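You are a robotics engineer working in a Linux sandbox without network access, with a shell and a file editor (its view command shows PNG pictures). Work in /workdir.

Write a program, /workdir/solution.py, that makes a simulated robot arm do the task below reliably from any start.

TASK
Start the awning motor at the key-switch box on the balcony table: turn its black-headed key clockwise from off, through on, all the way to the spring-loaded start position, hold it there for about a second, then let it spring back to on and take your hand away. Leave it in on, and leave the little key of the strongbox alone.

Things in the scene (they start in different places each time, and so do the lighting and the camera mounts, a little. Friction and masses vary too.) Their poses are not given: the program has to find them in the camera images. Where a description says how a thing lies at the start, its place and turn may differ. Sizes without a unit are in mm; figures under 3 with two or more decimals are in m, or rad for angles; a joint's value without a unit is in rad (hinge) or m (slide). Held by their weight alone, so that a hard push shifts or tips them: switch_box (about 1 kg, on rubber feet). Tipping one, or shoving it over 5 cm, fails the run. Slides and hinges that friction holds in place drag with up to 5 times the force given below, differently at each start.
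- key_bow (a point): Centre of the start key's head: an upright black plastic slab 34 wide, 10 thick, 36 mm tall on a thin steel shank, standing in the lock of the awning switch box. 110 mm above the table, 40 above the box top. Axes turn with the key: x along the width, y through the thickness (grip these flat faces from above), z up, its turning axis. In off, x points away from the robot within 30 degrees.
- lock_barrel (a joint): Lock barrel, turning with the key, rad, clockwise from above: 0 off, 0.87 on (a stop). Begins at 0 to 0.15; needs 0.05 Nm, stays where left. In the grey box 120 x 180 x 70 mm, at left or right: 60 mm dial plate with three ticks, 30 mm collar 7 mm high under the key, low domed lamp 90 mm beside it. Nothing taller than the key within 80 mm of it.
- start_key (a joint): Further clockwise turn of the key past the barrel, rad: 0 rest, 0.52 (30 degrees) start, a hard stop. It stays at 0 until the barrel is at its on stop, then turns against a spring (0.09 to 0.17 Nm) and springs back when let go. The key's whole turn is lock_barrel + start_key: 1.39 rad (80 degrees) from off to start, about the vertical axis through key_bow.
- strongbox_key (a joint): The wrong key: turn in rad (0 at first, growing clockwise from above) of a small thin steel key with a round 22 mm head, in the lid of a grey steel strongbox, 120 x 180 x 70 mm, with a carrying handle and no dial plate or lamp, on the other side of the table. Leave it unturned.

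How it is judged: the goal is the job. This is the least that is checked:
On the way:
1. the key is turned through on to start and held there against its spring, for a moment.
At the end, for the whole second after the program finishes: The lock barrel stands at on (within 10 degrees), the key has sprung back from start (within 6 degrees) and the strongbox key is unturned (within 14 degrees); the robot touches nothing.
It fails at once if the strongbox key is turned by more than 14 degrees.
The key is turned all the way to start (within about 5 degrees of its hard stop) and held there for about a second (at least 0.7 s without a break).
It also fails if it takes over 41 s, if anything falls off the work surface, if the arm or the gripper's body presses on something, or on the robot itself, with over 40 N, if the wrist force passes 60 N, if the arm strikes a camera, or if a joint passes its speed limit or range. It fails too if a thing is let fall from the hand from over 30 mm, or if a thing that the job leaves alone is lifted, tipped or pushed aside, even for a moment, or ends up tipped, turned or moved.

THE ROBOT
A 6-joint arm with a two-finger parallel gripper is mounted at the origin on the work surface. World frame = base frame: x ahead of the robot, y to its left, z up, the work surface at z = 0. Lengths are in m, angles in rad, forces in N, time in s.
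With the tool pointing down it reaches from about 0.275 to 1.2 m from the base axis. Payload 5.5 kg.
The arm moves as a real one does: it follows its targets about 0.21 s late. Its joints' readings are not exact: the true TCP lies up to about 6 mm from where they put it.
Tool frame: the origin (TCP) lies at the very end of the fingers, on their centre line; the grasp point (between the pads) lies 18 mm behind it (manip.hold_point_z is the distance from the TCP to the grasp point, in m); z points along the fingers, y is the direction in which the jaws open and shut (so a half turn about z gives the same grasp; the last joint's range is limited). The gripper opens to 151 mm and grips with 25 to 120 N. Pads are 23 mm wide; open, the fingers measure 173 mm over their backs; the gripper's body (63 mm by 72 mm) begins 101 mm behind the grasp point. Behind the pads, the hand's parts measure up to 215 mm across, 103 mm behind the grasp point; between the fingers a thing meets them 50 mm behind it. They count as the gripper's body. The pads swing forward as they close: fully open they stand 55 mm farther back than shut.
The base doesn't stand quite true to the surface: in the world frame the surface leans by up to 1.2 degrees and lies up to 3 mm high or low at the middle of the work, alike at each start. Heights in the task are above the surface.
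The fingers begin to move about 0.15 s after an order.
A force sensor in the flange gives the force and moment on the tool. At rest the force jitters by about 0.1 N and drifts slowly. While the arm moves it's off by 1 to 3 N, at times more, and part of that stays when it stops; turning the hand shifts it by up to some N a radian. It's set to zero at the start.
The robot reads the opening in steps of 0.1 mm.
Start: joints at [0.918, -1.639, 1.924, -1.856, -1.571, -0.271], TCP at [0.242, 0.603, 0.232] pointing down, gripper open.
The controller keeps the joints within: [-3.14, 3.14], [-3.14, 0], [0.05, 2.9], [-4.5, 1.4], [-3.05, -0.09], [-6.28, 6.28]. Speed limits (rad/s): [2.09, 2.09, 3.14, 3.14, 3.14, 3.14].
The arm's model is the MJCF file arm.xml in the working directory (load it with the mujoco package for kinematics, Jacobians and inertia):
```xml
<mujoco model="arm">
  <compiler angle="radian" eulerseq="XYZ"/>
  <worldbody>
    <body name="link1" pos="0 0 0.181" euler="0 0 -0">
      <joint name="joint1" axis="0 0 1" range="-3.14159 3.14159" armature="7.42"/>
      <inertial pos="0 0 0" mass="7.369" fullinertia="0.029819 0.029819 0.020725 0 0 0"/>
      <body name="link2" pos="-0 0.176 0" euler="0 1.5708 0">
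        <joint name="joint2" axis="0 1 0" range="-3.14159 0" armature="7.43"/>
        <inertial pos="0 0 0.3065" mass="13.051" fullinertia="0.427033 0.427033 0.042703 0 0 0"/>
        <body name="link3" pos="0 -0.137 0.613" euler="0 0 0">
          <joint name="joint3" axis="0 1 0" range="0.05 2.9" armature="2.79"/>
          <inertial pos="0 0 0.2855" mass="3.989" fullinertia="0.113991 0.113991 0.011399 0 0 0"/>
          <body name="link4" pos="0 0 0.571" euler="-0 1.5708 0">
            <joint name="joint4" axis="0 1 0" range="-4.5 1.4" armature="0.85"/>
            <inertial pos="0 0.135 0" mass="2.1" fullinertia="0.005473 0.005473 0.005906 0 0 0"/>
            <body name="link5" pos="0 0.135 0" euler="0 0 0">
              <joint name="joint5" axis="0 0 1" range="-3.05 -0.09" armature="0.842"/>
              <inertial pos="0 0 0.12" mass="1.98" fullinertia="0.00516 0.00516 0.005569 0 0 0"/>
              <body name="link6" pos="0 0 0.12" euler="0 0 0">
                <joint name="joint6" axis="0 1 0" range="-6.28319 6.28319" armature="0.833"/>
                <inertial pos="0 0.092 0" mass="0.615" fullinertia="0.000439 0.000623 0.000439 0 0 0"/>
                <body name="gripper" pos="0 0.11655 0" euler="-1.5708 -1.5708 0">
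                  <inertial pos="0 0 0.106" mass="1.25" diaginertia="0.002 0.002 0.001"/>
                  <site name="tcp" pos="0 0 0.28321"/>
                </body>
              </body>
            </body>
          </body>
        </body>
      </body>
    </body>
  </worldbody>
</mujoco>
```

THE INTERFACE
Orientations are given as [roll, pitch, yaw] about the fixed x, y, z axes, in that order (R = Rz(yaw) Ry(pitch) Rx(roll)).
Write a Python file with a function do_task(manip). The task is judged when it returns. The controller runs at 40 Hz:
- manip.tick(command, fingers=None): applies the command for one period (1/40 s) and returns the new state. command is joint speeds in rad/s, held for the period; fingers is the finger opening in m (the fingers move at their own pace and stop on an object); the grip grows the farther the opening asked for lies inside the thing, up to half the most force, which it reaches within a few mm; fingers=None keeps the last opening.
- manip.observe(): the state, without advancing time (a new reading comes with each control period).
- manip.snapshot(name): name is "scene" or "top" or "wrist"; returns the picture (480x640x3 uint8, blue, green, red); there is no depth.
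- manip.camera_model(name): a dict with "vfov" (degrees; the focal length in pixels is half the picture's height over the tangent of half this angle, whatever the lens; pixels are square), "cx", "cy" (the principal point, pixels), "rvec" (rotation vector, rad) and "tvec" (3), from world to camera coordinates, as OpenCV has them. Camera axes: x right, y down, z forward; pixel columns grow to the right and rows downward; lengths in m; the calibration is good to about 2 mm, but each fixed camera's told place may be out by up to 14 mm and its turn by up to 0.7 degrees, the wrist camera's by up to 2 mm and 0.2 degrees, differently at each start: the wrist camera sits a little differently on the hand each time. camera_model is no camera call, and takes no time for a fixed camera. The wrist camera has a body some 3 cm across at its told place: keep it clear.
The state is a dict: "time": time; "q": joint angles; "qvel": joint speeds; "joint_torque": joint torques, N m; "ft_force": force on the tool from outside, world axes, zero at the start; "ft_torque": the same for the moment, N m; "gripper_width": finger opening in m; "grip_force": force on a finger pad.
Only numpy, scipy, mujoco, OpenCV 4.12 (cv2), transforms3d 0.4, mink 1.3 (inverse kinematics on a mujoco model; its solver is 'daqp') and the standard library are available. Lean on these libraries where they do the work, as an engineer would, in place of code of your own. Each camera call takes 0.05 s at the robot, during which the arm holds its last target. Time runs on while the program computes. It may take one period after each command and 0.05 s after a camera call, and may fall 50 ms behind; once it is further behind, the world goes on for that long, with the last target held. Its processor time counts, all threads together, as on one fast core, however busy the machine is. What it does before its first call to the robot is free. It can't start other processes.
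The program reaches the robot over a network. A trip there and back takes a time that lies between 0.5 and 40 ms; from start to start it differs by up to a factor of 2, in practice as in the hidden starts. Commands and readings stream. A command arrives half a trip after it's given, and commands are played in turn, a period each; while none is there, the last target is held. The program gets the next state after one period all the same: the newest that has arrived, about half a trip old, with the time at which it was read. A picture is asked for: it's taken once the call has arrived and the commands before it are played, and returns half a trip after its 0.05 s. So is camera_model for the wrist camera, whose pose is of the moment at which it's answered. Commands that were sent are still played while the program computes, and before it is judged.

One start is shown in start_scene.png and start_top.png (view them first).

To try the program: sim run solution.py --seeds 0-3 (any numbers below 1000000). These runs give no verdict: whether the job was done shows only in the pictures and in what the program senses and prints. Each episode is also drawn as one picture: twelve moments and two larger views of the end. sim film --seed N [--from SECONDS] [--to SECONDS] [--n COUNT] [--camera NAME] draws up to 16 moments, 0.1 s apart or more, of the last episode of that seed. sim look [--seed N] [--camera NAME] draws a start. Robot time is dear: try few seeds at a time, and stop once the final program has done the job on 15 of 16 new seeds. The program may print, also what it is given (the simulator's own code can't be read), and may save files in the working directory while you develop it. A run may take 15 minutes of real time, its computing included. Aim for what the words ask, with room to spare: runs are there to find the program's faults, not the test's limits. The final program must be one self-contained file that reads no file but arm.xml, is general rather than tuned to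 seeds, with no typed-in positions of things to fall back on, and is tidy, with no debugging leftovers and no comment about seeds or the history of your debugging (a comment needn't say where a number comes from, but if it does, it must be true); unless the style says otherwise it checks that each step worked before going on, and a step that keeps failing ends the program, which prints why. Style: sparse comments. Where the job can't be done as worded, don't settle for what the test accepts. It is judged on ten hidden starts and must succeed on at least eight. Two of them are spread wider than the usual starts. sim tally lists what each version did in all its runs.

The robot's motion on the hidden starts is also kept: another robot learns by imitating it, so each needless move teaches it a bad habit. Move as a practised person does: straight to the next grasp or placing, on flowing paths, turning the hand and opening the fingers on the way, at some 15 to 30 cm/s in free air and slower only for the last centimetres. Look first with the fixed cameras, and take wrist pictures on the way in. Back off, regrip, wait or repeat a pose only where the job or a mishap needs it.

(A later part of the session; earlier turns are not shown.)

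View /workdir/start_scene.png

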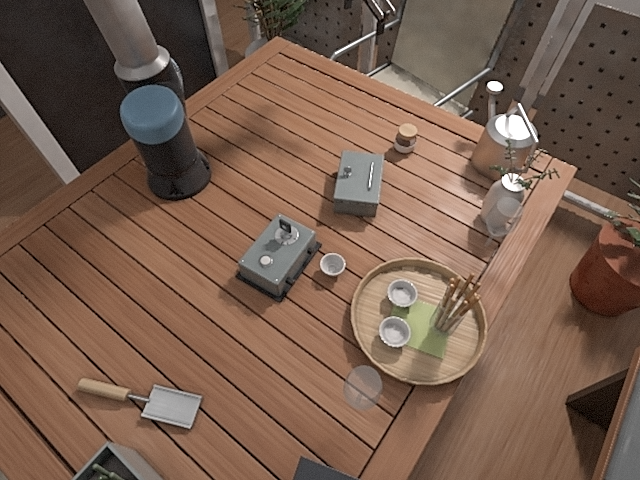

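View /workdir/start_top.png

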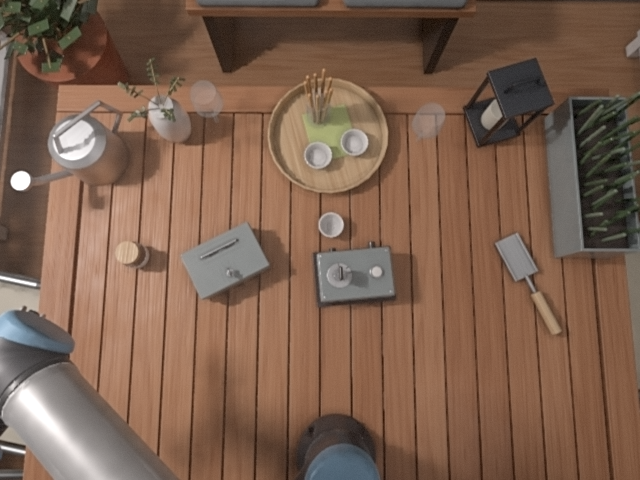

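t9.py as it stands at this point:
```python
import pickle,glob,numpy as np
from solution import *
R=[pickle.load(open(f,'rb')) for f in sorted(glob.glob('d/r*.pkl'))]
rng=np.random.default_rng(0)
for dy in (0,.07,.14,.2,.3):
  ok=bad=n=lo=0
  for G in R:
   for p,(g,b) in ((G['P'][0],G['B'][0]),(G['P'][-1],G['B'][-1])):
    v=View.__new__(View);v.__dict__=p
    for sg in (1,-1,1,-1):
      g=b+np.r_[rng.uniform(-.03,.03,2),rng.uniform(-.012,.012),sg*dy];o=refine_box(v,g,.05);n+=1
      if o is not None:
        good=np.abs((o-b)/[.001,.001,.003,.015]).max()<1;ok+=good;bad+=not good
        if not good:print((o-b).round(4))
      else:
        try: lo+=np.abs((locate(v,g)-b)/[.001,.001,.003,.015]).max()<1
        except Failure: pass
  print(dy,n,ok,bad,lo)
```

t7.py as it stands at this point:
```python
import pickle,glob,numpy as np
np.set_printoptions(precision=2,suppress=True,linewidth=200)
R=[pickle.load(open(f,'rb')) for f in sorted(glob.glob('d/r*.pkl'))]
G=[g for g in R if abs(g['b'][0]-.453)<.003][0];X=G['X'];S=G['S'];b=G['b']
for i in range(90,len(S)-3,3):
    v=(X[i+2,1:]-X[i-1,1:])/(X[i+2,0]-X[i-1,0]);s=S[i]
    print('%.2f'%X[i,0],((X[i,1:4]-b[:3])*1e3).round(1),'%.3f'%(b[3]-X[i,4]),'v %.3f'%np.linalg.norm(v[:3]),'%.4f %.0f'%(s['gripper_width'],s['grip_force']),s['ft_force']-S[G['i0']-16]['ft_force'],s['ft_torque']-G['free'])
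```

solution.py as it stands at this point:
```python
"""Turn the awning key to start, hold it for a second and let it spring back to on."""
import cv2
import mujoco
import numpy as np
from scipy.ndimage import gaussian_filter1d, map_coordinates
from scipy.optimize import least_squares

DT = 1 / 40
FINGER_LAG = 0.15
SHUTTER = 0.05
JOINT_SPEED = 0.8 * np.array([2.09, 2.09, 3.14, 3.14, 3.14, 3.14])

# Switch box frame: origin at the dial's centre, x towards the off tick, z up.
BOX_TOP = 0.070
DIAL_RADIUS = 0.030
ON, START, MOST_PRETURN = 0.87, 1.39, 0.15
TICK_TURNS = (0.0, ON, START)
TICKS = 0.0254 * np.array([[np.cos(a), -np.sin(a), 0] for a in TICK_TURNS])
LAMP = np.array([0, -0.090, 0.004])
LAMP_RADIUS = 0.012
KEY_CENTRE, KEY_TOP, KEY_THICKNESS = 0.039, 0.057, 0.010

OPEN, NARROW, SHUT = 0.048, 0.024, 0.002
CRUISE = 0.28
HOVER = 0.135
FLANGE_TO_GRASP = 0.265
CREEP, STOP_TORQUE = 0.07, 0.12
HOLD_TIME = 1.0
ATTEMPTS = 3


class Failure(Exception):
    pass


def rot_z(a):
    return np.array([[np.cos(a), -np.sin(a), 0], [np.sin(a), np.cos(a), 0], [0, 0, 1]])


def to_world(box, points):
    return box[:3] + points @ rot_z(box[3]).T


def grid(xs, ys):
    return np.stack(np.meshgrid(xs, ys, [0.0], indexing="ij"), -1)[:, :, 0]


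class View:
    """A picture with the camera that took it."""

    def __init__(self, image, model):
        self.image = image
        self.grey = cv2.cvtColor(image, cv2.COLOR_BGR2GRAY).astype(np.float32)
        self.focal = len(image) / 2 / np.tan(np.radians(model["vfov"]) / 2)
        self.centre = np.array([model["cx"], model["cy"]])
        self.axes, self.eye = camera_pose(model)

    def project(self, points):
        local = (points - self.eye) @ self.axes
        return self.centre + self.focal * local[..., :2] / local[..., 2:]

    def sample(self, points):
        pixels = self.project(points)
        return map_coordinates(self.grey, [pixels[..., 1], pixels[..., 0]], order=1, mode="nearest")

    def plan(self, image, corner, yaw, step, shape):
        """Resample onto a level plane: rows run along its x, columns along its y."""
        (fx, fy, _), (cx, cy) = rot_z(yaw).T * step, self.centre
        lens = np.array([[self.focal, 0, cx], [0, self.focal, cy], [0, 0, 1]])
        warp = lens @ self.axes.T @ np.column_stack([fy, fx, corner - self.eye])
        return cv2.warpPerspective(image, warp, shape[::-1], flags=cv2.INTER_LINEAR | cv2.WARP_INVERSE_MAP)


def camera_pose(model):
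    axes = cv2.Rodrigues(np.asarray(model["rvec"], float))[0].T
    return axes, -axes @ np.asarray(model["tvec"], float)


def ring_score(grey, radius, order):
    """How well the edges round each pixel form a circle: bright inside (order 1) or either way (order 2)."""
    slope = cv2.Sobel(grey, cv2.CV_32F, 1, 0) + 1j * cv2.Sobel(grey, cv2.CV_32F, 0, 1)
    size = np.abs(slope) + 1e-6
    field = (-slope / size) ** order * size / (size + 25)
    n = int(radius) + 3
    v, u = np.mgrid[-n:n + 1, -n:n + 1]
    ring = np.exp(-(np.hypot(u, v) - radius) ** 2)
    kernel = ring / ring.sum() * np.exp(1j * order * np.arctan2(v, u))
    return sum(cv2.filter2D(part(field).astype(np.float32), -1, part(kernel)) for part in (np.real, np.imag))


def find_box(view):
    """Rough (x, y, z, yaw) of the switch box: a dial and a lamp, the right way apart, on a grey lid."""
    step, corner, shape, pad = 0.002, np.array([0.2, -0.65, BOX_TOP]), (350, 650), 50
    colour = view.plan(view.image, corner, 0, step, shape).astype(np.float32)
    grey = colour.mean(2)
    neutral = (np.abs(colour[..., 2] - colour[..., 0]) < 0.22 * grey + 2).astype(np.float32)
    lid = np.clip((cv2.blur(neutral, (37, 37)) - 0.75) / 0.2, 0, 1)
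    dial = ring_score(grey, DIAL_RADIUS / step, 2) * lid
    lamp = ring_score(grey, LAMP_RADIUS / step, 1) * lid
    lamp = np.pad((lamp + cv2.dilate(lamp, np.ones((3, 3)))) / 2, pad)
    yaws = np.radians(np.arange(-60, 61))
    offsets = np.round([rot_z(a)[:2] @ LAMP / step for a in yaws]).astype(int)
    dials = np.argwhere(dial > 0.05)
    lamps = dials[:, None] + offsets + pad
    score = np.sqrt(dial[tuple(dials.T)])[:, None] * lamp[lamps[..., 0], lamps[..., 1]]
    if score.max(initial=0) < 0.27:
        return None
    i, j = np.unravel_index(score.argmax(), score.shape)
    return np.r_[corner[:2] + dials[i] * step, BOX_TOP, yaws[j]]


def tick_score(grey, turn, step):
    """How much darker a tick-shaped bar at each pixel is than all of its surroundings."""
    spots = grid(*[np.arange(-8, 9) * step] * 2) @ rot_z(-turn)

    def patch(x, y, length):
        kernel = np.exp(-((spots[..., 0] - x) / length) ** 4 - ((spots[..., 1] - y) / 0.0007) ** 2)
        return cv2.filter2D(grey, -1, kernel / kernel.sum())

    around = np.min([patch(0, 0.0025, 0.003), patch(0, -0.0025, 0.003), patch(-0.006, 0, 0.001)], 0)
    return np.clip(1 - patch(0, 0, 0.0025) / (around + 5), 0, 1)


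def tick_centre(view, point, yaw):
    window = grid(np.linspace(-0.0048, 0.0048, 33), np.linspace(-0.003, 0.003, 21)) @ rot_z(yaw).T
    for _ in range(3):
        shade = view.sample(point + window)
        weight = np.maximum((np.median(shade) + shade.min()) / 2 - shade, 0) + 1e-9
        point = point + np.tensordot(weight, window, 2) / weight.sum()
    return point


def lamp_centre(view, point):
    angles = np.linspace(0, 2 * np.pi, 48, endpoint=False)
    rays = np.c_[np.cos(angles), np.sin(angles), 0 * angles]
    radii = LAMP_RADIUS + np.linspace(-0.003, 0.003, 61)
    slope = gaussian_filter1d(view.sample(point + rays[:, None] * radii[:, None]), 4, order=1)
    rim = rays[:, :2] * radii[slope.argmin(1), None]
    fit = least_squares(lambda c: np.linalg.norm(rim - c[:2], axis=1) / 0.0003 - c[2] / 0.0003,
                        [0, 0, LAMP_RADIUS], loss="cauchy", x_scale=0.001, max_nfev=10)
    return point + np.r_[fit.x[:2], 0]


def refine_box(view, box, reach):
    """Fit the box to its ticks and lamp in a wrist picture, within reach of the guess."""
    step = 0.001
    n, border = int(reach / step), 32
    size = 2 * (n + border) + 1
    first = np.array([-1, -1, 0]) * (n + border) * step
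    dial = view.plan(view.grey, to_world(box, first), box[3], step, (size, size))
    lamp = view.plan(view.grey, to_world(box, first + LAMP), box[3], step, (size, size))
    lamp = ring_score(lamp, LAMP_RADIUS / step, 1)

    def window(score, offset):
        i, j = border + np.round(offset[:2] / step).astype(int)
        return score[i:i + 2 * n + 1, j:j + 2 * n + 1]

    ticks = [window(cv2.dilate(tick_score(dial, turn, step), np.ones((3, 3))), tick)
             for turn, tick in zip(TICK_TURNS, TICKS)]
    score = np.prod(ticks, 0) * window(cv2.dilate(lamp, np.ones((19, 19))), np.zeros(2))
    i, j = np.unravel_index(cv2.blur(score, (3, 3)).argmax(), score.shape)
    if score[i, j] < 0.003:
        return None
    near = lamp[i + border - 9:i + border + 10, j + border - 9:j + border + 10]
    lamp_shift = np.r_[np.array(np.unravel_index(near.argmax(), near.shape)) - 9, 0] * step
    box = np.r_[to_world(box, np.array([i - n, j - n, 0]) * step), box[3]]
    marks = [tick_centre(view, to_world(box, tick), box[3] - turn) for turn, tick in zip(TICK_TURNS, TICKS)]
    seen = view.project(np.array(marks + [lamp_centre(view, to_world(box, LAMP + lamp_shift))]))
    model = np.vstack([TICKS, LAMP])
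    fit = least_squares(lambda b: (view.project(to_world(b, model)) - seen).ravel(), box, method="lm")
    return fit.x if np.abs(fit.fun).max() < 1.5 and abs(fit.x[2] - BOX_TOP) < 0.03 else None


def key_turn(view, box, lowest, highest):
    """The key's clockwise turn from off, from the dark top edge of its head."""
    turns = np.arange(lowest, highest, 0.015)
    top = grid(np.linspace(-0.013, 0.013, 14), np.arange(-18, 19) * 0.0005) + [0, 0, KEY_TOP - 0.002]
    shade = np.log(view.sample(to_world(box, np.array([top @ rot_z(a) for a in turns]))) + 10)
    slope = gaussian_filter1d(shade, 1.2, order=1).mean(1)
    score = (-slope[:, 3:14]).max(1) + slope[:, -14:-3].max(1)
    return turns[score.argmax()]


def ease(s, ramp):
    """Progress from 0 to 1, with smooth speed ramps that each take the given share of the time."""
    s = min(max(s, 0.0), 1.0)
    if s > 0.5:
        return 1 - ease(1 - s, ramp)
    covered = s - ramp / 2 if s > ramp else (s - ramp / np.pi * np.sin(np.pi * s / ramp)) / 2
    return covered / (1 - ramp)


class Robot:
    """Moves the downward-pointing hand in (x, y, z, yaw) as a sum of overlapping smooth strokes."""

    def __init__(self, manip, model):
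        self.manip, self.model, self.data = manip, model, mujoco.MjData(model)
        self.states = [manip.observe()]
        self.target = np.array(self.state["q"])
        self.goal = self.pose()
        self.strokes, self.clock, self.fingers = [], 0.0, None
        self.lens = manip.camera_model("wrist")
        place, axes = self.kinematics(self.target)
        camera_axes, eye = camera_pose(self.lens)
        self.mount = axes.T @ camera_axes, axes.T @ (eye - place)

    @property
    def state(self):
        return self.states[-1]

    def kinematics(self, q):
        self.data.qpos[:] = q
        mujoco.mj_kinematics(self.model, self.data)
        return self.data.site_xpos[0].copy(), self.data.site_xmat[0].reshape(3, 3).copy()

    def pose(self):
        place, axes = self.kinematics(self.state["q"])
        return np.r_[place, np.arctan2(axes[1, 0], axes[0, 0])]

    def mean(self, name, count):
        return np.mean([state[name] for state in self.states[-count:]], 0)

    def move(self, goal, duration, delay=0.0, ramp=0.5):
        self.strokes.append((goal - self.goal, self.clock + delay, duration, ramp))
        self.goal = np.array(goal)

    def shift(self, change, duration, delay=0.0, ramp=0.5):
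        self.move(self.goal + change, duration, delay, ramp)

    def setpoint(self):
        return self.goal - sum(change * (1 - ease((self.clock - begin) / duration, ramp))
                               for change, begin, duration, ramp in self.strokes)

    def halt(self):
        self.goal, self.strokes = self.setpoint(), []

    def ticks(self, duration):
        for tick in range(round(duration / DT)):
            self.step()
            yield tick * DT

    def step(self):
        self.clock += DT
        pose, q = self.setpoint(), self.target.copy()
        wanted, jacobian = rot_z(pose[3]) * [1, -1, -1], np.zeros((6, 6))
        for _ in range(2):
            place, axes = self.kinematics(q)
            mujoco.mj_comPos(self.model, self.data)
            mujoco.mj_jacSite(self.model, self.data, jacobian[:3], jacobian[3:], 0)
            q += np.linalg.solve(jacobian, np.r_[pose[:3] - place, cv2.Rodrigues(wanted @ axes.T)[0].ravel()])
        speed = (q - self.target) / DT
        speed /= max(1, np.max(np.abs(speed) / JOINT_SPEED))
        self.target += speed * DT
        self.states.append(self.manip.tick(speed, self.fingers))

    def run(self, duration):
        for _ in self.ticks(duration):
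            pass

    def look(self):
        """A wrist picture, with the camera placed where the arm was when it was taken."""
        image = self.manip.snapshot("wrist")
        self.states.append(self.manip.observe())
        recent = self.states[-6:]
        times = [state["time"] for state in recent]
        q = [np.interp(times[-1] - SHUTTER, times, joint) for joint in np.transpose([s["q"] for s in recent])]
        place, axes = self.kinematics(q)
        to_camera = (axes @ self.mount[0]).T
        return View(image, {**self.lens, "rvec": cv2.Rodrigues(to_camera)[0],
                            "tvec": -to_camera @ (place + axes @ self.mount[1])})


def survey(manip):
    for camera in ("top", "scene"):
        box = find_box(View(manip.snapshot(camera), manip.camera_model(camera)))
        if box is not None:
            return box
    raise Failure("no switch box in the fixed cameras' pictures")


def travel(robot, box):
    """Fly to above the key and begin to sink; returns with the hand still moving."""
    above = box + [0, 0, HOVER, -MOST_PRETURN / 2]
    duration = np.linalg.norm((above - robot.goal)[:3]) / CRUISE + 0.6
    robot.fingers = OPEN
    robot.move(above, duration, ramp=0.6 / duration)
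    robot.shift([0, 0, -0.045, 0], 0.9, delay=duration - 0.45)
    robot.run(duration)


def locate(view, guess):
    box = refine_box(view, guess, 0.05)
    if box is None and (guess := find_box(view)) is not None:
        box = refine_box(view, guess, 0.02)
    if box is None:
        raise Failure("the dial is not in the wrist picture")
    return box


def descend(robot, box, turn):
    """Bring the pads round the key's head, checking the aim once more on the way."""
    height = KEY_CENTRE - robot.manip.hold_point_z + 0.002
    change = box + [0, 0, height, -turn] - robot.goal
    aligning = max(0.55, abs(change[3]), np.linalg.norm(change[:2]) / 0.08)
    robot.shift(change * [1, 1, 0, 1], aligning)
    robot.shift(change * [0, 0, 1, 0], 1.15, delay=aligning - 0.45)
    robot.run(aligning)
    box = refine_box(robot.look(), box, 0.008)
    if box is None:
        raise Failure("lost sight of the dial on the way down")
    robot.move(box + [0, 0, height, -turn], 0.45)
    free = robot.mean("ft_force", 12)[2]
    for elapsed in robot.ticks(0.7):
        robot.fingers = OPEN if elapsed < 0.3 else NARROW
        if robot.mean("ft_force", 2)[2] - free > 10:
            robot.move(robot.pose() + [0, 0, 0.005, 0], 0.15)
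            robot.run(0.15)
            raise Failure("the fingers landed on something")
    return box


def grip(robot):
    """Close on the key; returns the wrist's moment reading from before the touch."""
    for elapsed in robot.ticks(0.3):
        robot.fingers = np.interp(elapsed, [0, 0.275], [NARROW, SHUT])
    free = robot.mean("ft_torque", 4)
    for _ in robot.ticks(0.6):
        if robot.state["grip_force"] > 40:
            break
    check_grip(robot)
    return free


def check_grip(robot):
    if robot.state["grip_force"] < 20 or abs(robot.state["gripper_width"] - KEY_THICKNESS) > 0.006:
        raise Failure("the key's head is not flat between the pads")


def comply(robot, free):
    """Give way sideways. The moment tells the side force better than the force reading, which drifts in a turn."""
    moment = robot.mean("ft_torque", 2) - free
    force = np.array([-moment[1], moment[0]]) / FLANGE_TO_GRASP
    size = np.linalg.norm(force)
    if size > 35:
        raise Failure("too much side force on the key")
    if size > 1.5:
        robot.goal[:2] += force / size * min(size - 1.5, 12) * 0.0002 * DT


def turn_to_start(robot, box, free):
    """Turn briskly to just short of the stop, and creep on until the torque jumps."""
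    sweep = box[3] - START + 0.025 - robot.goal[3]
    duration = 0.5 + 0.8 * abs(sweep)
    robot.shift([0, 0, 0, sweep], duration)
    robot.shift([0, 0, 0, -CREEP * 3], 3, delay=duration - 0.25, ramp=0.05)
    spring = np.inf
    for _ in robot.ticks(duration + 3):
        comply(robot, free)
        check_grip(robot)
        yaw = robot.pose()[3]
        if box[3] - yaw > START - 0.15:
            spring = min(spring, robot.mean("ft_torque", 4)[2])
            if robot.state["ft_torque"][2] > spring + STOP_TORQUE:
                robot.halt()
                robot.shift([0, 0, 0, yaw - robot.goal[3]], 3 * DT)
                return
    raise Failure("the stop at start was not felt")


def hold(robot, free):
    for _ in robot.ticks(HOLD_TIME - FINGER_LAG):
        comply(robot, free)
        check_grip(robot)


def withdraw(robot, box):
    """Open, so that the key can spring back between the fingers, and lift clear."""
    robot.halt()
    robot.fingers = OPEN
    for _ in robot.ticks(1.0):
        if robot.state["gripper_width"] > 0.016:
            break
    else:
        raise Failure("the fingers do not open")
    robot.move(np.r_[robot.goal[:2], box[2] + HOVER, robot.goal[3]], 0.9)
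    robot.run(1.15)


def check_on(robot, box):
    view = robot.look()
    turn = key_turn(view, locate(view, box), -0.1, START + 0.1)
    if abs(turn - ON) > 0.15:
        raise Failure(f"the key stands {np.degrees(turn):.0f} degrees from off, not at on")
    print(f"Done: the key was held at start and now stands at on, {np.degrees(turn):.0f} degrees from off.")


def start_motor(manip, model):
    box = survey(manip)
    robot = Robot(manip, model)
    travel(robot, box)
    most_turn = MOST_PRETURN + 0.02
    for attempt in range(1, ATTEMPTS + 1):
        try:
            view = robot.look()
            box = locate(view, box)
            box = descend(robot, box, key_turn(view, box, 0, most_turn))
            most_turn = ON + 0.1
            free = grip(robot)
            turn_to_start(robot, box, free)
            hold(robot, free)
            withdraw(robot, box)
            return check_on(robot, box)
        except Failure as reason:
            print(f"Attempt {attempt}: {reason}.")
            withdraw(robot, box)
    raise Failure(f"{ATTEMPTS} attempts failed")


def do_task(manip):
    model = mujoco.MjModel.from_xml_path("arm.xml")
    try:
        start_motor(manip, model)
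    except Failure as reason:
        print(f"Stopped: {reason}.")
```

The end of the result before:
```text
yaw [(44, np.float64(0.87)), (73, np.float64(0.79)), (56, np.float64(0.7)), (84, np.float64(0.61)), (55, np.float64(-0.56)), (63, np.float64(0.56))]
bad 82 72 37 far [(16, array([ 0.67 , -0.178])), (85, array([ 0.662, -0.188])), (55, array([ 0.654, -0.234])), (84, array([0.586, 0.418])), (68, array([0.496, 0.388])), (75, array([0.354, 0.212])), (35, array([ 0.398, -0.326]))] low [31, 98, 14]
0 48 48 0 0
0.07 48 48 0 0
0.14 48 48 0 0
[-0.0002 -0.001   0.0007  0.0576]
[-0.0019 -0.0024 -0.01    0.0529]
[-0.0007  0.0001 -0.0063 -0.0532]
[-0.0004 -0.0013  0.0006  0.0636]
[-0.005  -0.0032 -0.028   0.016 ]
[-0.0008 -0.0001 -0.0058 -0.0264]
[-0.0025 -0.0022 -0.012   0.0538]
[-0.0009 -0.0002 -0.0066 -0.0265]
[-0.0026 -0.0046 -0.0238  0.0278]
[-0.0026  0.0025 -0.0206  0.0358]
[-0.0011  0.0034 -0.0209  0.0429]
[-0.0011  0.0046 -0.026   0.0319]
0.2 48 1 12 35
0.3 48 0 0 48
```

```bash
cd /workdir; python - <<'E'
s=open('solution.py').read()
s=s.replace("n, border = int(reach / step), 32","n, slack, border = int(reach / step), 20, 36")
s=s.replace("np.ones((19, 19))","np.ones((2 * slack + 1,) * 2)")
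s=s.replace("near = lamp[i + border - 9:i + border + 10, j + border - 9:j + border + 10]","near = lamp[i + border - slack:, j + border - slack:][:2 * slack + 1, :2 * slack + 1]").replace("near.shape)) - 9, 0]","near.shape)) - slack, 0]")
s=s.replace("np.abs(fit.fun).max() < 1.5","np.abs(fit.fun).max() < 1.2")
open('solution.py','w').write(s)
E
python t9.py; cat solution.py dev_tail.py > dev.py; for s in 44 82 16 84 35 14; do sim run dev.py --seeds $s; done
```

```text
0 48 48 0 0
0.07 48 48 0 0
0.14 48 48 0 0
0.2 48 36 0 12
0.3 48 17 0 31
seed 44: ran (9.67 s, 0.12 s of it while the program computed)
  peaks (forces smoothed over 0.04 s; joint_speed as a share of its limit): {'wrist_N': 9.92, 'joint_speed': 0.5}
  printed:
    Done: the key was held at start and now stands at on, 50 degrees from off.
    box [0.433 0.276 0.07  0.812] coarse [-5.3, 2.1, 0.4, -25.9] 2nd [-0.6, 0.6, -0.0, 1.6] end [1.1, 2.0, 2.0, -4.4] key [0.075 0.875]
    stop 1.406 hold 1.405..1.412 zone->stop 0.65 s; Mz over free: turning 0.15 peak 0.48 end 0.27; side Nm max 1.80 end 0.43; gave [-0.3  0.9]
seed 44 drawn, picture: /workdir/pics/film_17_44.png
1 run
seed 82: ran (10.84 s, 0.06 s of it while the program computed)
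  peaks (forces smoothed over 0.04 s; joint_speed as a share of its limit): {'wrist_N': 20.7, 'joint_speed': 0.51}
  printed:
    Done: the key was held at start and now stands at on, 50 degrees from off.
    box [ 0.43  -0.112  0.076  0.485] coarse [18.1, 1.7, 6.2, 48.6] 2nd [0.1, 0.2, -0.0, 0.1] end [0.0, 0.5, 0.1, -2.3] key [0.045 0.875]
    stop 1.402 hold 1.402..1.409 zone->stop 0.60 s; Mz over free: turning 0.20 peak 0.44 end 0.23; side Nm max 4.74 end 0.27; gave [-0.6  0.6]
seed 82 drawn, picture: /workdir/pics/film_18_82.png
1 run
seed 16: ran (11.36 s, 0.05 s of it while the program computed)
  peaks (forces smoothed over 0.04 s; joint_speed as a share of its limit): {'wrist_N': 10.53, 'joint_speed': 0.49}
  printed:
    Done: the key was held at start and now stands at on, 49 degrees from off.
    box [ 0.687 -0.179  0.075 -0.105] coarse [6.8, 12.7, 5.0, 34.3] 2nd [0.1, 0.3, -0.2, -1.4] end [1.4, 1.5, 0.7, -1.5] key [0.12 0.86]
    stop 1.399 hold 1.399..1.405 zone->stop 0.55 s; Mz over free: turning 0.20 peak 0.44 end 0.24; side Nm max 2.24 end 0.21; gave [0.6 1. ]
seed 16 drawn, picture: /workdir/pics/film_19_16.png
1 run
seed 84: ran (9.72 s, 0.06 s of it while the program computed)
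  peaks (forces smoothed over 0.04 s; joint_speed as a share of its limit): {'wrist_N': 9.92, 'joint_speed': 0.5}
  printed:
    Done: the key was held at start and now stands at on, 50 degrees from off.
    box [0.59  0.396 0.067 0.576] coarse [-1.8, 6.2, -3.0, -17.0] 2nd [-1.0, -0.3, -0.9, 5.8] end [-0.1, 1.9, 1.5, -3.2] key [0.06  0.875]
    stop 1.405 hold 1.405..1.411 zone->stop 0.65 s; Mz over free: turning 0.10 peak 0.48 end 0.26; side Nm max 2.38 end 0.29; gave [-0.2  1.6]
seed 84 drawn, picture: /workdir/pics/film_20_84.png
1 run
seed 35: ran (11.48 s, 0.06 s of it while the program computed)
  peaks (forces smoothed over 0.04 s; joint_speed as a share of its limit): {'wrist_N': 17.91, 'joint_speed': 0.51}
  printed:
    Done: the key was held at start and now stands at on, 49 degrees from off.
    box [ 0.41  -0.317  0.079 -0.12 ] coarse [-0.2, 3.5, 9.3, 19.3] 2nd [-0.3, -0.1, 0.1, 0.7] end [1.2, 1.6, -2.5, 1.0] key [0.045 0.86 ]
    stop 1.396 hold 1.396..1.403 zone->stop 0.52 s; Mz over free: turning 0.13 peak 0.45 end 0.24; side Nm max 3.98 end 0.30; gave [0.5 1.2]
seed 35 drawn, picture: /workdir/pics/film_21_35.png
1 run
seed 14: ran (11.21 s, 0.06 s of it while the program computed)
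  peaks (forces smoothed over 0.04 s; joint_speed as a share of its limit): {'wrist_N': 25.4, 'joint_speed': 0.5}
  printed:
    Done: the key was held at start and now stands at on, 50 degrees from off.
    box [ 0.486 -0.239  0.076  0.333] coarse [2.1, -15.3, 6.4, 19.0] 2nd [-0.4, -0.1, 0.5, 2.2] end [0.3, 1.7, 0.1, -2.2] key [0.105 0.875]
    stop 1.400 hold 1.400..1.406 zone->stop 0.58 s; Mz over free: turning 0.19 peak 0.46 end 0.25; side Nm max 6.10 end 0.44; gave [-0.1  2. ]
seed 14 drawn, picture: /workdir/pics/film_22_14.png
1 run
```

```bash
cd /workdir; cat > t7.py <<'E'
import pickle,glob,numpy as np,cv2
np.set_printoptions(precision=2,suppress=True,linewidth=200)
R=[pickle.load(open(f,'rb')) for f in sorted(glob.glob('d/r*.pkl'))]
for G in (R[-1],R[-5]):
  X=G['X'];S=G['S'];b=G['b'];i0=G['i0']
  for i in list(range(i0-7,i0+3))+list(range(i0+3,G['i2'],6))+list(range(G['i2']+4,G['i2']+14)):
    s=S[i]
    print('%.2f'%X[i,0],((X[i,1:4]-b[:3])*1e3).round(1),'%.3f'%(b[3]-X[i,4]),'%.4f %.0f'%(s['gripper_width'],s['grip_force']),s['ft_force']-S[G['i0']-16]['ft_force'],s['ft_torque']-G['free'])
cv2.imwrite('m.png',np.vstack([np.hstack([cv2.resize(G['P'][1]['image'][180:300,265:425],None,fx=3,fy=3,interpolation=cv2.INTER_CUBIC) for G in R[i:i+4]]) for i in (0,4,8)]))
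E
python t7.py
```

View /workdir/m.png

```text
5.44 [-0.   0.  23.4] 0.105 0.0190 0 [-0.59 -0.38 -0.15] [-0.   -0.    0.01]
5.47 [-0.   0.  23.3] 0.105 0.0170 0 [-0.08  0.06  0.25] [ 0.01  0.01 -0.01]
5.49 [-0.   0.  23.2] 0.105 0.0149 0 [-0.12  0.29  0.13] [-0.    0.    0.02]
5.52 [-0.   0.  23.2] 0.105 0.0130 1 [-0.86  2.18  2.03] [ 0.91  0.32 -0.03]
5.54 [-0.   0.2 23.1] 0.105 0.0111 5 [-3.55  9.96 11.26] [ 3.84  1.41 -0.1 ]
5.57 [-0.   0.4 23.1] 0.105 0.0093 19 [-4.94 13.29 20.87] [ 4.8   1.9  -0.11]
5.59 [ 0.1  0.4 23.3] 0.105 0.0081 51 [-7.21 14.25 23.92] [ 5.26  2.83 -0.09]
5.62 [ 0.2  0.4 23.5] 0.105 0.0077 59 [-7.85 14.53 20.69] [ 5.31  3.01 -0.09]
5.64 [ 0.2  0.4 23.5] 0.105 0.0077 59 [-7.38 14.08 19.86] [ 5.09  2.87 -0.08]
5.67 [ 0.1  0.4 23.5] 0.105 0.0077 59 [-7.4  13.64 19.78] [ 5.02  2.82 -0.09]
5.69 [ 0.2  0.5 23.5] 0.105 0.0077 59 [-7.56 13.59 19.67] [ 5.02  2.81 -0.09]
5.84 [ 0.1  0.6 23.5] 0.108 0.0077 59 [-6.94 12.72 19.1 ] [4.75 2.59 0.03]
5.99 [ 0.1  0.7 23.5] 0.135 0.0077 59 [-6.16 11.53 18.27] [4.27 2.13 0.07]
6.14 [-0.   0.9 23.5] 0.214 0.0077 59 [-4.83 10.24 15.73] [3.69 1.63 0.07]
6.29 [-0.1  1.1 23.6] 0.360 0.0077 59 [-3.86  9.65 14.27] [3.21 1.14 0.1 ]
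6.44 [-0.2  1.4 23.6] 0.564 0.0077 59 [-1.54  8.68 14.21] [2.78 0.58 0.09]
6.59 [-0.2  1.6 23.6] 0.797 0.0076 59 [-0.87  7.15 11.91] [ 2.42 -0.    0.09]
6.74 [-0.2  1.9 23.6] 1.017 0.0076 59 [ 1.13  7.55 10.58] [ 2.04 -0.48  0.13]
6.89 [-0.2  2.  23.6] 1.189 0.0076 59 [1.13 5.79 8.49] [ 1.66 -0.8   0.16]
7.04 [-0.1  2.1 23.7] 1.296 0.0076 59 [2.3  5.67 7.73] [ 1.29 -0.91  0.17]
7.19 [-0.1  2.2 23.7] 1.350 0.0076 59 [2.1  3.85 7.93] [ 1.   -0.88  0.17]
7.34 [-0.   2.3 23.7] 1.375 0.0076 59 [1.34 3.86 7.98] [ 0.77 -0.78  0.17]
7.49 [ 0.   2.3 23.7] 1.390 0.0076 59 [1.7  3.36 7.6 ] [ 0.59 -0.66  0.19]
7.64 [ 0.1  2.4 23.7] 1.402 0.0076 59 [0.76 3.27 7.65] [ 0.46 -0.57  0.36]
7.79 [ 0.1  2.4 23.7] 1.405 0.0076 60 [0.63 2.67 7.05] [ 0.35 -0.48  0.42]
7.94 [ 0.1  2.4 23.7] 1.402 0.0076 59 [0.68 2.66 7.73] [ 0.32 -0.4   0.32]
8.09 [ 0.1  2.4 23.7] 1.400 0.0076 59 [0.86 2.5  7.4 ] [ 0.29 -0.35  0.29]
8.24 [ 0.1  2.4 23.7] 1.400 0.0076 59 [0.71 2.74 7.21] [ 0.29 -0.32  0.27]
8.39 [ 0.1  2.4 23.7] 1.400 0.0076 59 [0.24 2.48 7.36] [ 0.28 -0.3   0.27]
8.59 [ 0.1  2.4 23.7] 1.400 0.0076 59 [0.44 2.78 7.6 ] [ 0.27 -0.3   0.27]
8.62 [ 0.1  2.4 23.7] 1.400 0.0076 59 [0.22 2.31 7.6 ] [ 0.27 -0.3   0.27]
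8.64 [ 0.1  2.4 23.6] 1.400 0.0093 23 [ 1.22  0.87 -2.54] [-0.22 -0.54  0.26]
8.67 [-0.1  2.6 23.4] 1.400 0.0128 3 [0.09 1.66 0.1 ] [0.13 0.08 0.1 ]
8.69 [-0.3  2.7 23.2] 1.400 0.0167 2 [-0.03  0.22 -0.15] [-0.43  0.09  0.1 ]
8.72 [-0.4  2.7 23.1] 1.400 0.0206 2 [-0.03 -1.34 -0.56] [-0.86 -0.03  0.09]
8.74 [-0.4  2.7 23.1] 1.400 0.0246 1 [ 0.5  -1.18  0.69] [-0.64  0.11  0.06]
8.77 [-0.4  2.7 23.1] 1.400 0.0286 0 [0.25 0.87 0.25] [-0.    0.    0.02]
8.79 [-0.4  2.8 23.1] 1.400 0.0326 0 [0.02 0.84 0.13] [0.01 0.02 0.03]
8.82 [-0.4  2.8 23. ] 1.400 0.0366 0 [-0.14  1.36  0.09] [0.   0.02 0.02]
5.00 [-0.   0.  23.4] 0.045 0.0190 0 [-0.2  -0.54  0.86] [-0. -0.  0.]
5.03 [-0.   0.  23.3] 0.045 0.0170 0 [ 0.07 -0.51  0.85] [-0. -0. -0.]
5.05 [-0.   0.  23.2] 0.045 0.0149 0 [-0.16 -0.41  1.07] [ 0. -0. -0.]
5.08 [-0.   0.  23.2] 0.045 0.0130 0 [-0.55 -0.3   0.8 ] [-0.   -0.   -0.01]
5.10 [-0.   0.  23.1] 0.045 0.0110 3 [-2.65  4.32  6.3 ] [ 1.94  1.   -0.  ]
5.12 [-0.   0.2 23.1] 0.045 0.0093 19 [-5.87  7.67 17.78] [2.75 1.94 0.05]
5.15 [ 0.1  0.2 23.3] 0.045 0.0081 51 [-7.56  9.15 20.65] [3.48 2.82 0.03]
5.17 [ 0.2  0.2 23.4] 0.045 0.0076 60 [-7.96  9.08 18.16] [3.6  3.08 0.02]
5.20 [ 0.1  0.2 23.5] 0.045 0.0076 60 [-7.86  8.77 17.61] [3.41 2.94 0.02]
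5.22 [ 0.1  0.2 23.5] 0.045 0.0076 60 [-7.71  8.57 17.39] [3.37 2.9  0.01]
5.25 [ 0.1  0.2 23.5] 0.045 0.0076 60 [-7.25  8.22 17.3 ] [3.37 2.9  0.02]
5.40 [ 0.1  0.3 23.5] 0.048 0.0076 60 [-6.64  8.06 16.72] [3.07 2.65 0.07]
5.55 [-0.   0.4 23.5] 0.074 0.0076 59 [-4.77  5.55 15.11] [2.5  2.07 0.07]
5.70 [-0.2  0.5 23.5] 0.150 0.0076 59 [-3.57  4.63 13.76] [1.84 1.41 0.1 ]
5.85 [-0.3  0.7 23.6] 0.292 0.0076 59 [-2.13  3.04 10.95] [1.24 0.76 0.12]
6.00 [-0.3  0.7 23.6] 0.494 0.0076 59 [-0.02  2.71  8.43] [0.75 0.29 0.13]
6.15 [-0.4  0.8 23.6] 0.729 0.0076 59 [0.66 3.01 6.92] [ 0.43 -0.04  0.15]
6.30 [-0.4  0.8 23.6] 0.959 0.0076 59 [2.1  3.59 7.55] [ 0.22 -0.19  0.16]
6.45 [-0.4  0.8 23.6] 1.147 0.0076 59 [1.82 3.43 7.16] [ 0.1  -0.27  0.17]
6.60 [-0.4  0.8 23.6] 1.272 0.0076 59 [1.26 3.35 7.39] [ 0.02 -0.28  0.18]
6.75 [-0.4  0.8 23.6] 1.338 0.0076 59 [1.27 3.7  7.27] [-0.01 -0.28  0.19]
6.90 [-0.4  0.8 23.6] 1.369 0.0076 59 [1.84 3.01 7.31] [-0.03 -0.27  0.19]
7.05 [-0.4  0.8 23.6] 1.386 0.0076 59 [1.99 3.11 7.6 ] [-0.03 -0.28  0.2 ]
7.20 [-0.4  0.8 23.6] 1.398 0.0076 59 [1.54 3.79 6.94] [-0.02 -0.28  0.2 ]
7.35 [-0.4  0.8 23.6] 1.408 0.0076 60 [1.66 3.54 7.75] [-0.06 -0.32  0.47]
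7.50 [-0.4  0.8 23.6] 1.405 0.0076 60 [1.67 3.66 7.16] [-0.06 -0.28  0.37]
7.65 [-0.4  0.8 23.6] 1.403 0.0076 59 [1.74 3.23 7.17] [-0.06 -0.27  0.29]
7.80 [-0.4  0.8 23.6] 1.402 0.0076 59 [1.61 3.41 7.41] [-0.06 -0.27  0.27]
7.95 [-0.4  0.8 23.6] 1.402 0.0076 59 [1.57 3.82 6.96] [-0.05 -0.27  0.27]
8.10 [-0.4  0.8 23.6] 1.402 0.0076 59 [1.48 3.58 7.13] [-0.05 -0.26  0.26]
8.22 [-0.4  0.8 23.6] 1.402 0.0076 59 [1.46 3.16 7.24] [-0.05 -0.27  0.27]
8.25 [-0.4  0.8 23.6] 1.402 0.0076 59 [1.29 3.28 7.55] [-0.05 -0.26  0.25]
8.28 [-0.4  0.8 23.6] 1.402 0.0092 23 [ 2.44  2.26 -3.32] [-0.53 -0.59  0.27]
8.30 [-0.7  1.  23.3] 1.402 0.0126 3 [1.4  3.93 0.28] [ 0.43 -0.05  0.12]
8.32 [-0.8  1.1 23.1] 1.402 0.0166 2 [1.36 3.7  0.37] [ 0.19 -0.01  0.11]
8.35 [-0.9  1.2 23. ] 1.402 0.0206 2 [1.34 2.6  0.02] [-0.05 -0.06  0.1 ]
8.38 [-0.9  1.1 23. ] 1.402 0.0246 1 [2.04 2.38 0.01] [-0.19 -0.13  0.09]
8.40 [-0.9  1.2 23. ] 1.402 0.0286 0 [1.54 2.66 0.54] [ 0.11 -0.03  0.03]
8.43 [-0.9  1.2 23. ] 1.402 0.0326 0 [1.95 3.16 0.54] [ 0.11 -0.05  0.03]
8.45 [-0.9  1.2 23. ] 1.402 0.0366 0 [1.86 3.18 0.43] [ 0.1  -0.04  0.03]
```

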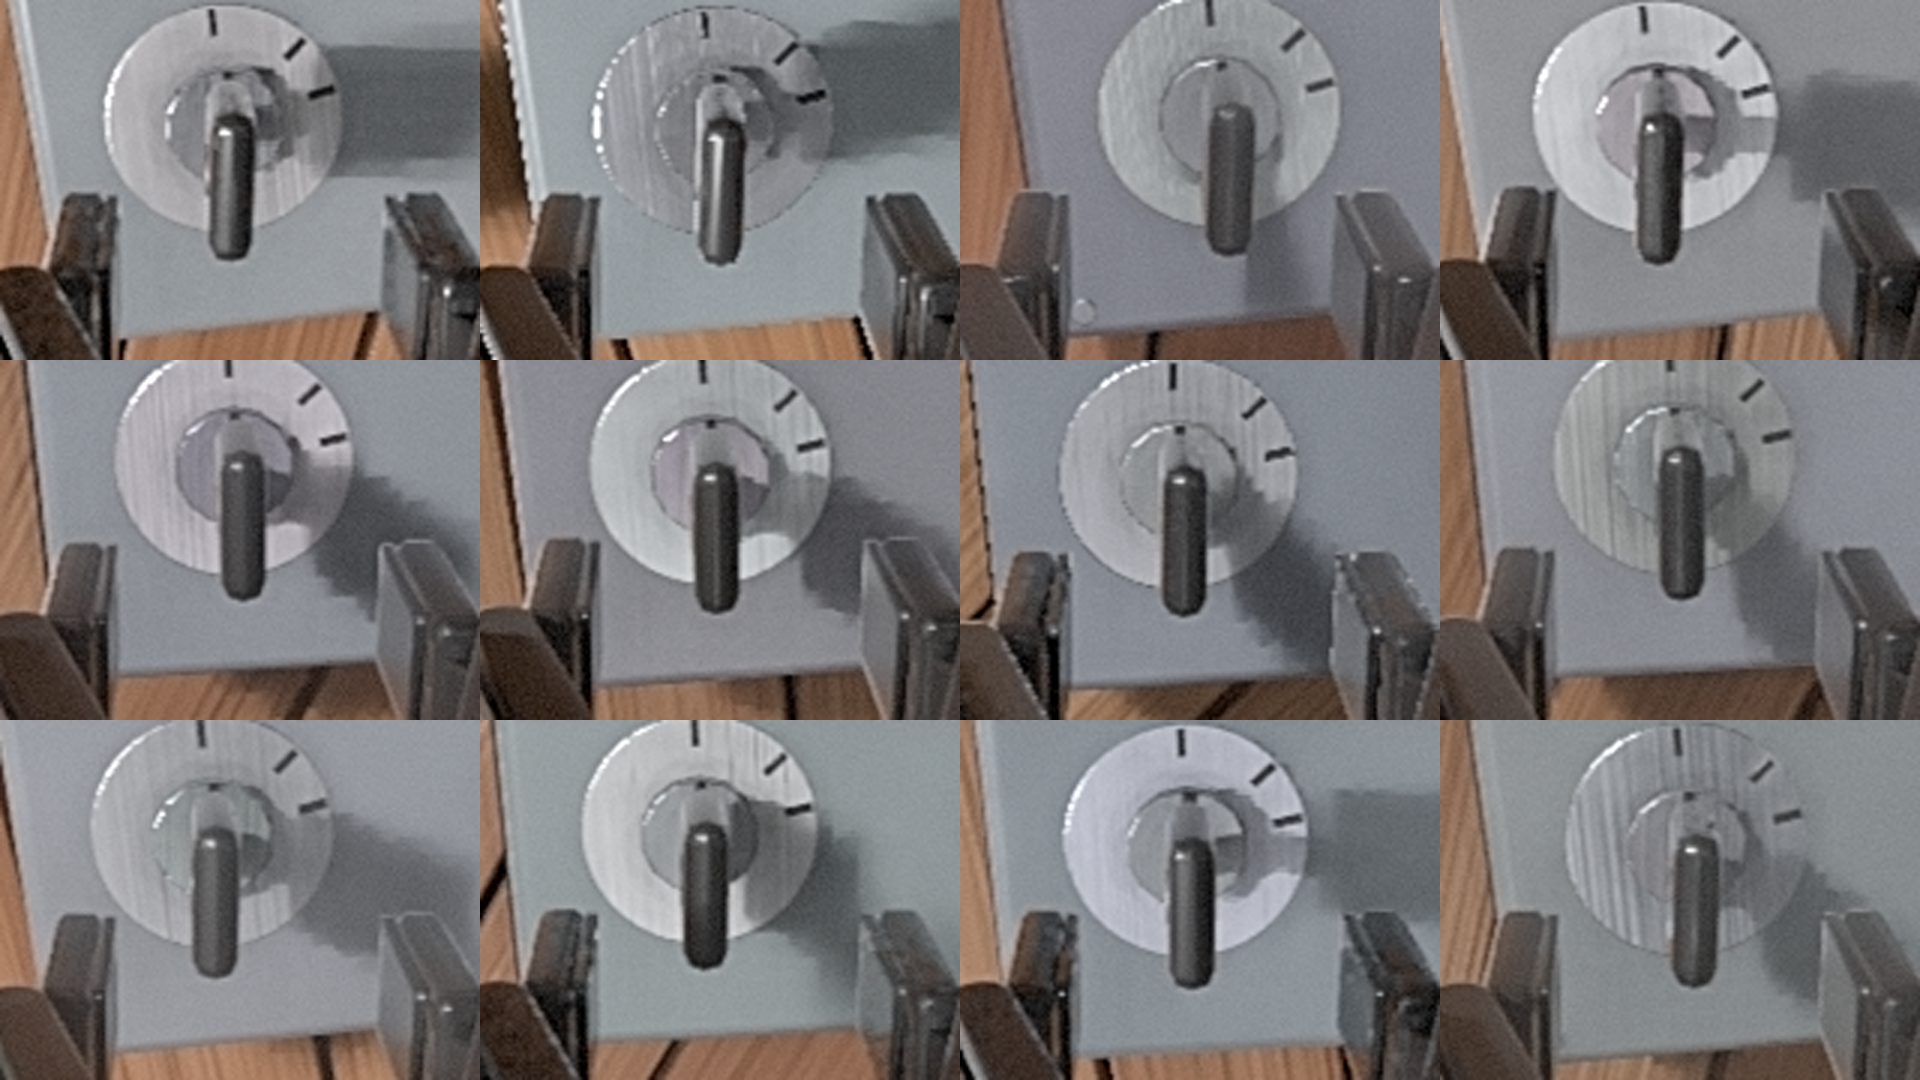

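```bash
cd /workdir; cat > t10.py <<'E'
import pickle,glob,numpy as np,cv2,mujoco
from solution import *
np.set_printoptions(precision=2,suppress=True,linewidth=200)
R=[pickle.load(open(f,'rb')) for f in sorted(glob.glob('d/r*.pkl'))]
g=pickle.load(open(sorted(glob.glob('d/g*.pkl'))[0],'rb'))
m=mujoco.MjModel.from_xml_path('arm.xml');d=mujoco.MjData(m);d.qpos[:]=g['s']['q'];mujoco.mj_kinematics(m,d)
A=d.site_xmat[0].reshape(3,3);ca,e=camera_pose(g['wrist'][1]);mo=A.T@ca,A.T@(e-d.site_xpos[0])
o=[]
for G in R:
    v=View.__new__(View);v.__dict__=G['P'][1];b=G['b'];k=G['K'][0]
    A=v.axes@mo[0].T;p=v.eye-A@mo[1]
    ys=np.arange(-.030,.03001,.0002)
    top=grid(np.linspace(-.009,.009,19),ys)+[0,0,-.004]
    sl=gaussian_filter1d(np.log(v.sample(p+top@A.T)+10),2,order=1).mean(0)
    l=ys[:70][sl[:70].argmax()];r=ys[-70:][sl[-70:].argmin()]
    y2=np.arange(-.009,.00901,.0002);t=grid(np.linspace(-.013,.013,14),y2)+[0,0,KEY_TOP-.002]
    s2=gaussian_filter1d(np.log(v.sample(to_world(b,t@rot_z(k)))+10),2,order=1).mean(0)
    kl=y2[:40][s2[:40].argmin()];kr=y2[-40:][s2[-40:].argmax()]
    M=G['S'][G['i0']+1]['ft_torque']-G['free'];F=np.array([-M[1],M[0],0])/.265@rot_z(b[3]-k)
    print('pads',np.array([l,r,r-l,(l+r)/2])*1e3,sl[:70].max().round(3),sl[-70:].min().round(3),'key',np.array([kl,kr,(kl+kr)/2])*1e3,'pred %.2f'%(((kl+kr)/2+(l+r)/2)*1e3),'F',F[:2])
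    im=cv2.resize(v.image[200:300,265:425],None,fx=3,fy=3)
    for y in (l,r):
        for u in v.project(p+(grid(np.linspace(-.009,.009,7),[y])[:,0]+[0,0,-.004])@A.T):cv2.circle(im,tuple(((u-[265,200])*3+1).astype(int).tolist()),1,(0,0,255))
    o.append(im)
cv2.imwrite('m.png',np.vstack([np.hstack(o[i:i+4]) for i in (0,4,8)]))
E
python t10.py
```

View /workdir/m.png

```text
pads [-24.6  25.4  50.    0.4] 0.072 -0.067 key [-3.8  4.8  0.5] pred 0.90 F [-5.41  3.64]
pads [-23.8  25.4  49.2   0.8] 0.064 -0.062 key [-3.6  5.   0.7] pred 1.50 F [-5.09  3.32]
pads [-25.4  23.4  48.8  -1. ] 0.061 -0.04 key [-3.4  5.6  1.1] pred 0.10 F [-4.04  1.69]
pads [-24.6  25.   49.6   0.2] 0.074 -0.048 key [-3.6  5.2  0.8] pred 1.00 F [-5.54 10.97]
pads [-24.2  25.2  49.4   0.5] 0.049 -0.023 key [-3.8  5.   0.6] pred 1.10 F [-6.5   5.82]
pads [-25.4  25.8  51.2   0.2] 0.072 -0.018 key [-3.4  5.4  1. ] pred 1.20 F [-5.95 10.  ]
pads [-25.4  27.4  52.8   1. ] 0.07 -0.017 key [-3.8  5.   0.6] pred 1.60 F [-5.8  -0.25]
pads [-24.6  25.2  49.8   0.3] 0.048 -0.018 key [-3.4  5.4  1. ] pred 1.30 F [-4.56 16.37]
pads [-24.4  25.2  49.6   0.4] 0.056 -0.024 key [-3.6  5.6  1. ] pred 1.40 F [-5.71  5.18]
pads [-24.2  28.   52.2   1.9] 0.066 -0.016 key [-3.8  5.   0.6] pred 2.50 F [-5.46  4.9 ]
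pads [-25.2  24.8  50.   -0.2] 0.072 -0.066 key [-3.4  5.4  1. ] pred 0.80 F [-5.9  12.92]
pads [-24.   25.8  49.8   0.9] 0.054 -0.019 key [-3.4  5.6  1.1] pred 2.00 F [-6.16 21.18]
```

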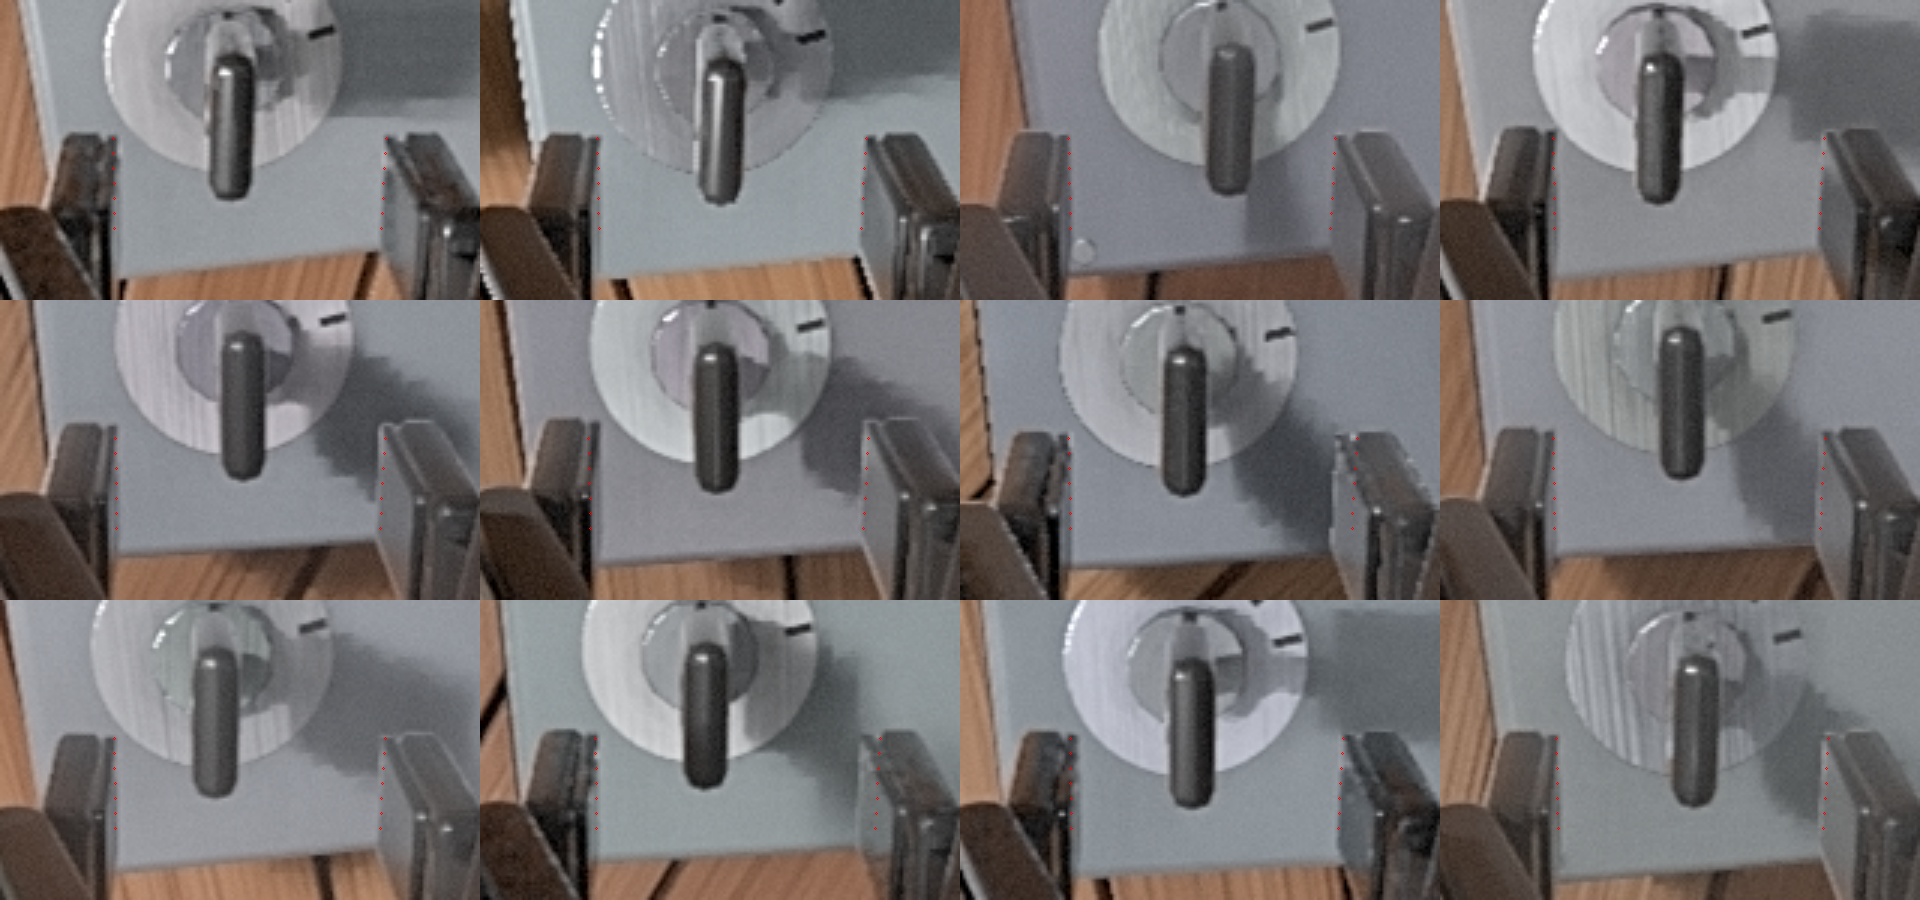

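```bash
cd /workdir; python - <<'E'
s=open('solution.py').read()
s=s.replace('''    return turns[score.argmax()]
''','''    return turns[score.argmax()]


def strip_offset(view, origin, axes, width, contrast):
    """How far along y a strip that runs along x lies from the origin: a bright strip (+1) or a dark one (-1)."""
    offsets = np.linspace(-0.0026, 0.0026, 27)
    score = 0
    for side in (-1, 1):
        band = grid(np.linspace(-0.009, 0.009, 19), offsets + side * width / 2)
        shade = np.log(view.sample(origin + band @ axes.T) + 10)
        score = score - side * contrast * gaussian_filter1d(shade, 2, order=1).mean(0)
    return offsets[score.argmax()]


def grasp_pose(view, box, turn, depth):
    """The hand's (x, y, z, yaw) on the key, centred by where the pads and the head show in the same picture."""
    key_axes = rot_z(box[3] - turn)
    place, axes = view.hand
    head = strip_offset(view, box[:3] + [0, 0, KEY_TOP - 0.002], key_axes, KEY_THICKNESS - 0.001, -1)
    pads = strip_offset(view, place - 0.004 * axes[:, 2], axes, OPEN + 0.0016, 1)
    return box + np.r_[head * key_axes[:2, 1] - pads * axes[:2, 1], KEY_CENTRE - depth, -turn]
''')
s=s.replace('''    """A picture with the camera that took it."""

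    def __init__(self, image, model):
        self.image = image
''','''    """A picture with the camera that took it and, for the wrist camera, the hand's place and axes."""

    def __init__(self, image, model, hand=None):
        self.image, self.hand = image, hand
''')
s=s.replace('''        return View(image, {**self.lens, "rvec": cv2.Rodrigues(to_camera)[0],
                            "tvec": -to_camera @ (place + axes @ self.mount[1])})''','''        pose = {"rvec": cv2.Rodrigues(to_camera)[0], "tvec": -to_camera @ (place + axes @ self.mount[1])}
        return View(image, {**self.lens, **pose}, (place, axes))''')
s=s.replace('''    height = KEY_CENTRE - robot.manip.hold_point_z + 0.002
    change = box + [0, 0, height, -turn] - robot.goal''','''    depth = robot.manip.hold_point_z - 0.002
    change = box + [0, 0, KEY_CENTRE - depth, -turn] - robot.goal''')
s=s.replace('''    box = refine_box(robot.look(), box, 0.008)''','''    view = robot.look()
    box = refine_box(view, box, 0.008)''').replace("robot.move(box + [0, 0, height, -turn], 0.45)","robot.move(grasp_pose(view, box, turn, depth), 0.45)")
open('solution.py','w').write(s)
E
cat solution.py dev_tail.py > dev.py; for s in 14 82; do sim run dev.py --seeds $s; done
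cat dev.py > dev2.py; cat >> dev2.py <<'E'
_cg=check_grip;F=[0]
def check_grip(r):
    F[0]+=1
    if F[0]==35: raise Failure('injected')
    _cg(r)
E
sim run dev2.py --seeds 35
```

```text
seed 14: ran (11.21 s, 0.06 s of it while the program computed)
  peaks (forces smoothed over 0.04 s; joint_speed as a share of its limit): {'wrist_N': 8.99, 'joint_speed': 0.5}
  printed:
    Done: the key was held at start and now stands at on, 50 degrees from off.
    box [ 0.486 -0.239  0.076  0.333] coarse [2.1, -15.3, 6.4, 19.0] 2nd [-0.4, -0.1, 0.5, 2.2] end [0.3, 1.7, -0.1, -2.0] key [0.105 0.875]
    stop 1.400 hold 1.400..1.406 zone->stop 0.58 s; Mz over free: turning 0.19 peak 0.46 end 0.25; side Nm max 1.51 end 0.44; gave [0.4 0.8]
seed 14 drawn, picture: /workdir/pics/film_23_14.png
1 run
seed 82: ran (10.84 s, 0.06 s of it while the program computed)
  peaks (forces smoothed over 0.04 s; joint_speed as a share of its limit): {'wrist_N': 9.94, 'joint_speed': 0.51}
  printed:
    Done: the key was held at start and now stands at on, 50 degrees from off.
    box [ 0.43  -0.112  0.076  0.485] coarse [18.1, 1.7, 6.2, 48.6] 2nd [0.1, 0.2, -0.0, 0.1] end [-0.0, 0.5, 0.2, -2.7] key [0.045 0.875]
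    stop 1.402 hold 1.402..1.409 zone->stop 0.60 s; Mz over free: turning 0.21 peak 0.43 end 0.22; side Nm max 1.51 end 0.49; gave [-0.1 -0. ]
seed 82 drawn, picture: /workdir/pics/film_24_82.png
1 run
seed 35: ran (15.32 s, 0.06 s of it while the program computed)
  peaks (forces smoothed over 0.04 s; joint_speed as a share of its limit): {'wrist_N': 11.85, 'joint_speed': 0.49}
  printed:
    Attempt 1: injected.
    Done: the key was held at start and now stands at on, 49 degrees from off.
    box [ 0.41  -0.317  0.079 -0.12 ] coarse [-0.2, 3.5, 9.3, 19.3] 2nd [-0.3, -0.1, 0.1, 0.7] end [1.1, 1.7, -2.2, 0.7] key [0.045 0.33  0.86 ]
    stop 1.398 hold 1.398..1.405 zone->stop 0.55 s; Mz over free: turning 0.15 peak 0.44 end 0.23; side Nm max 1.83 end 0.22; gave [-0.2  0.1]
seed 35 drawn, picture: /workdir/pics/film_25_35.png
1 run
```

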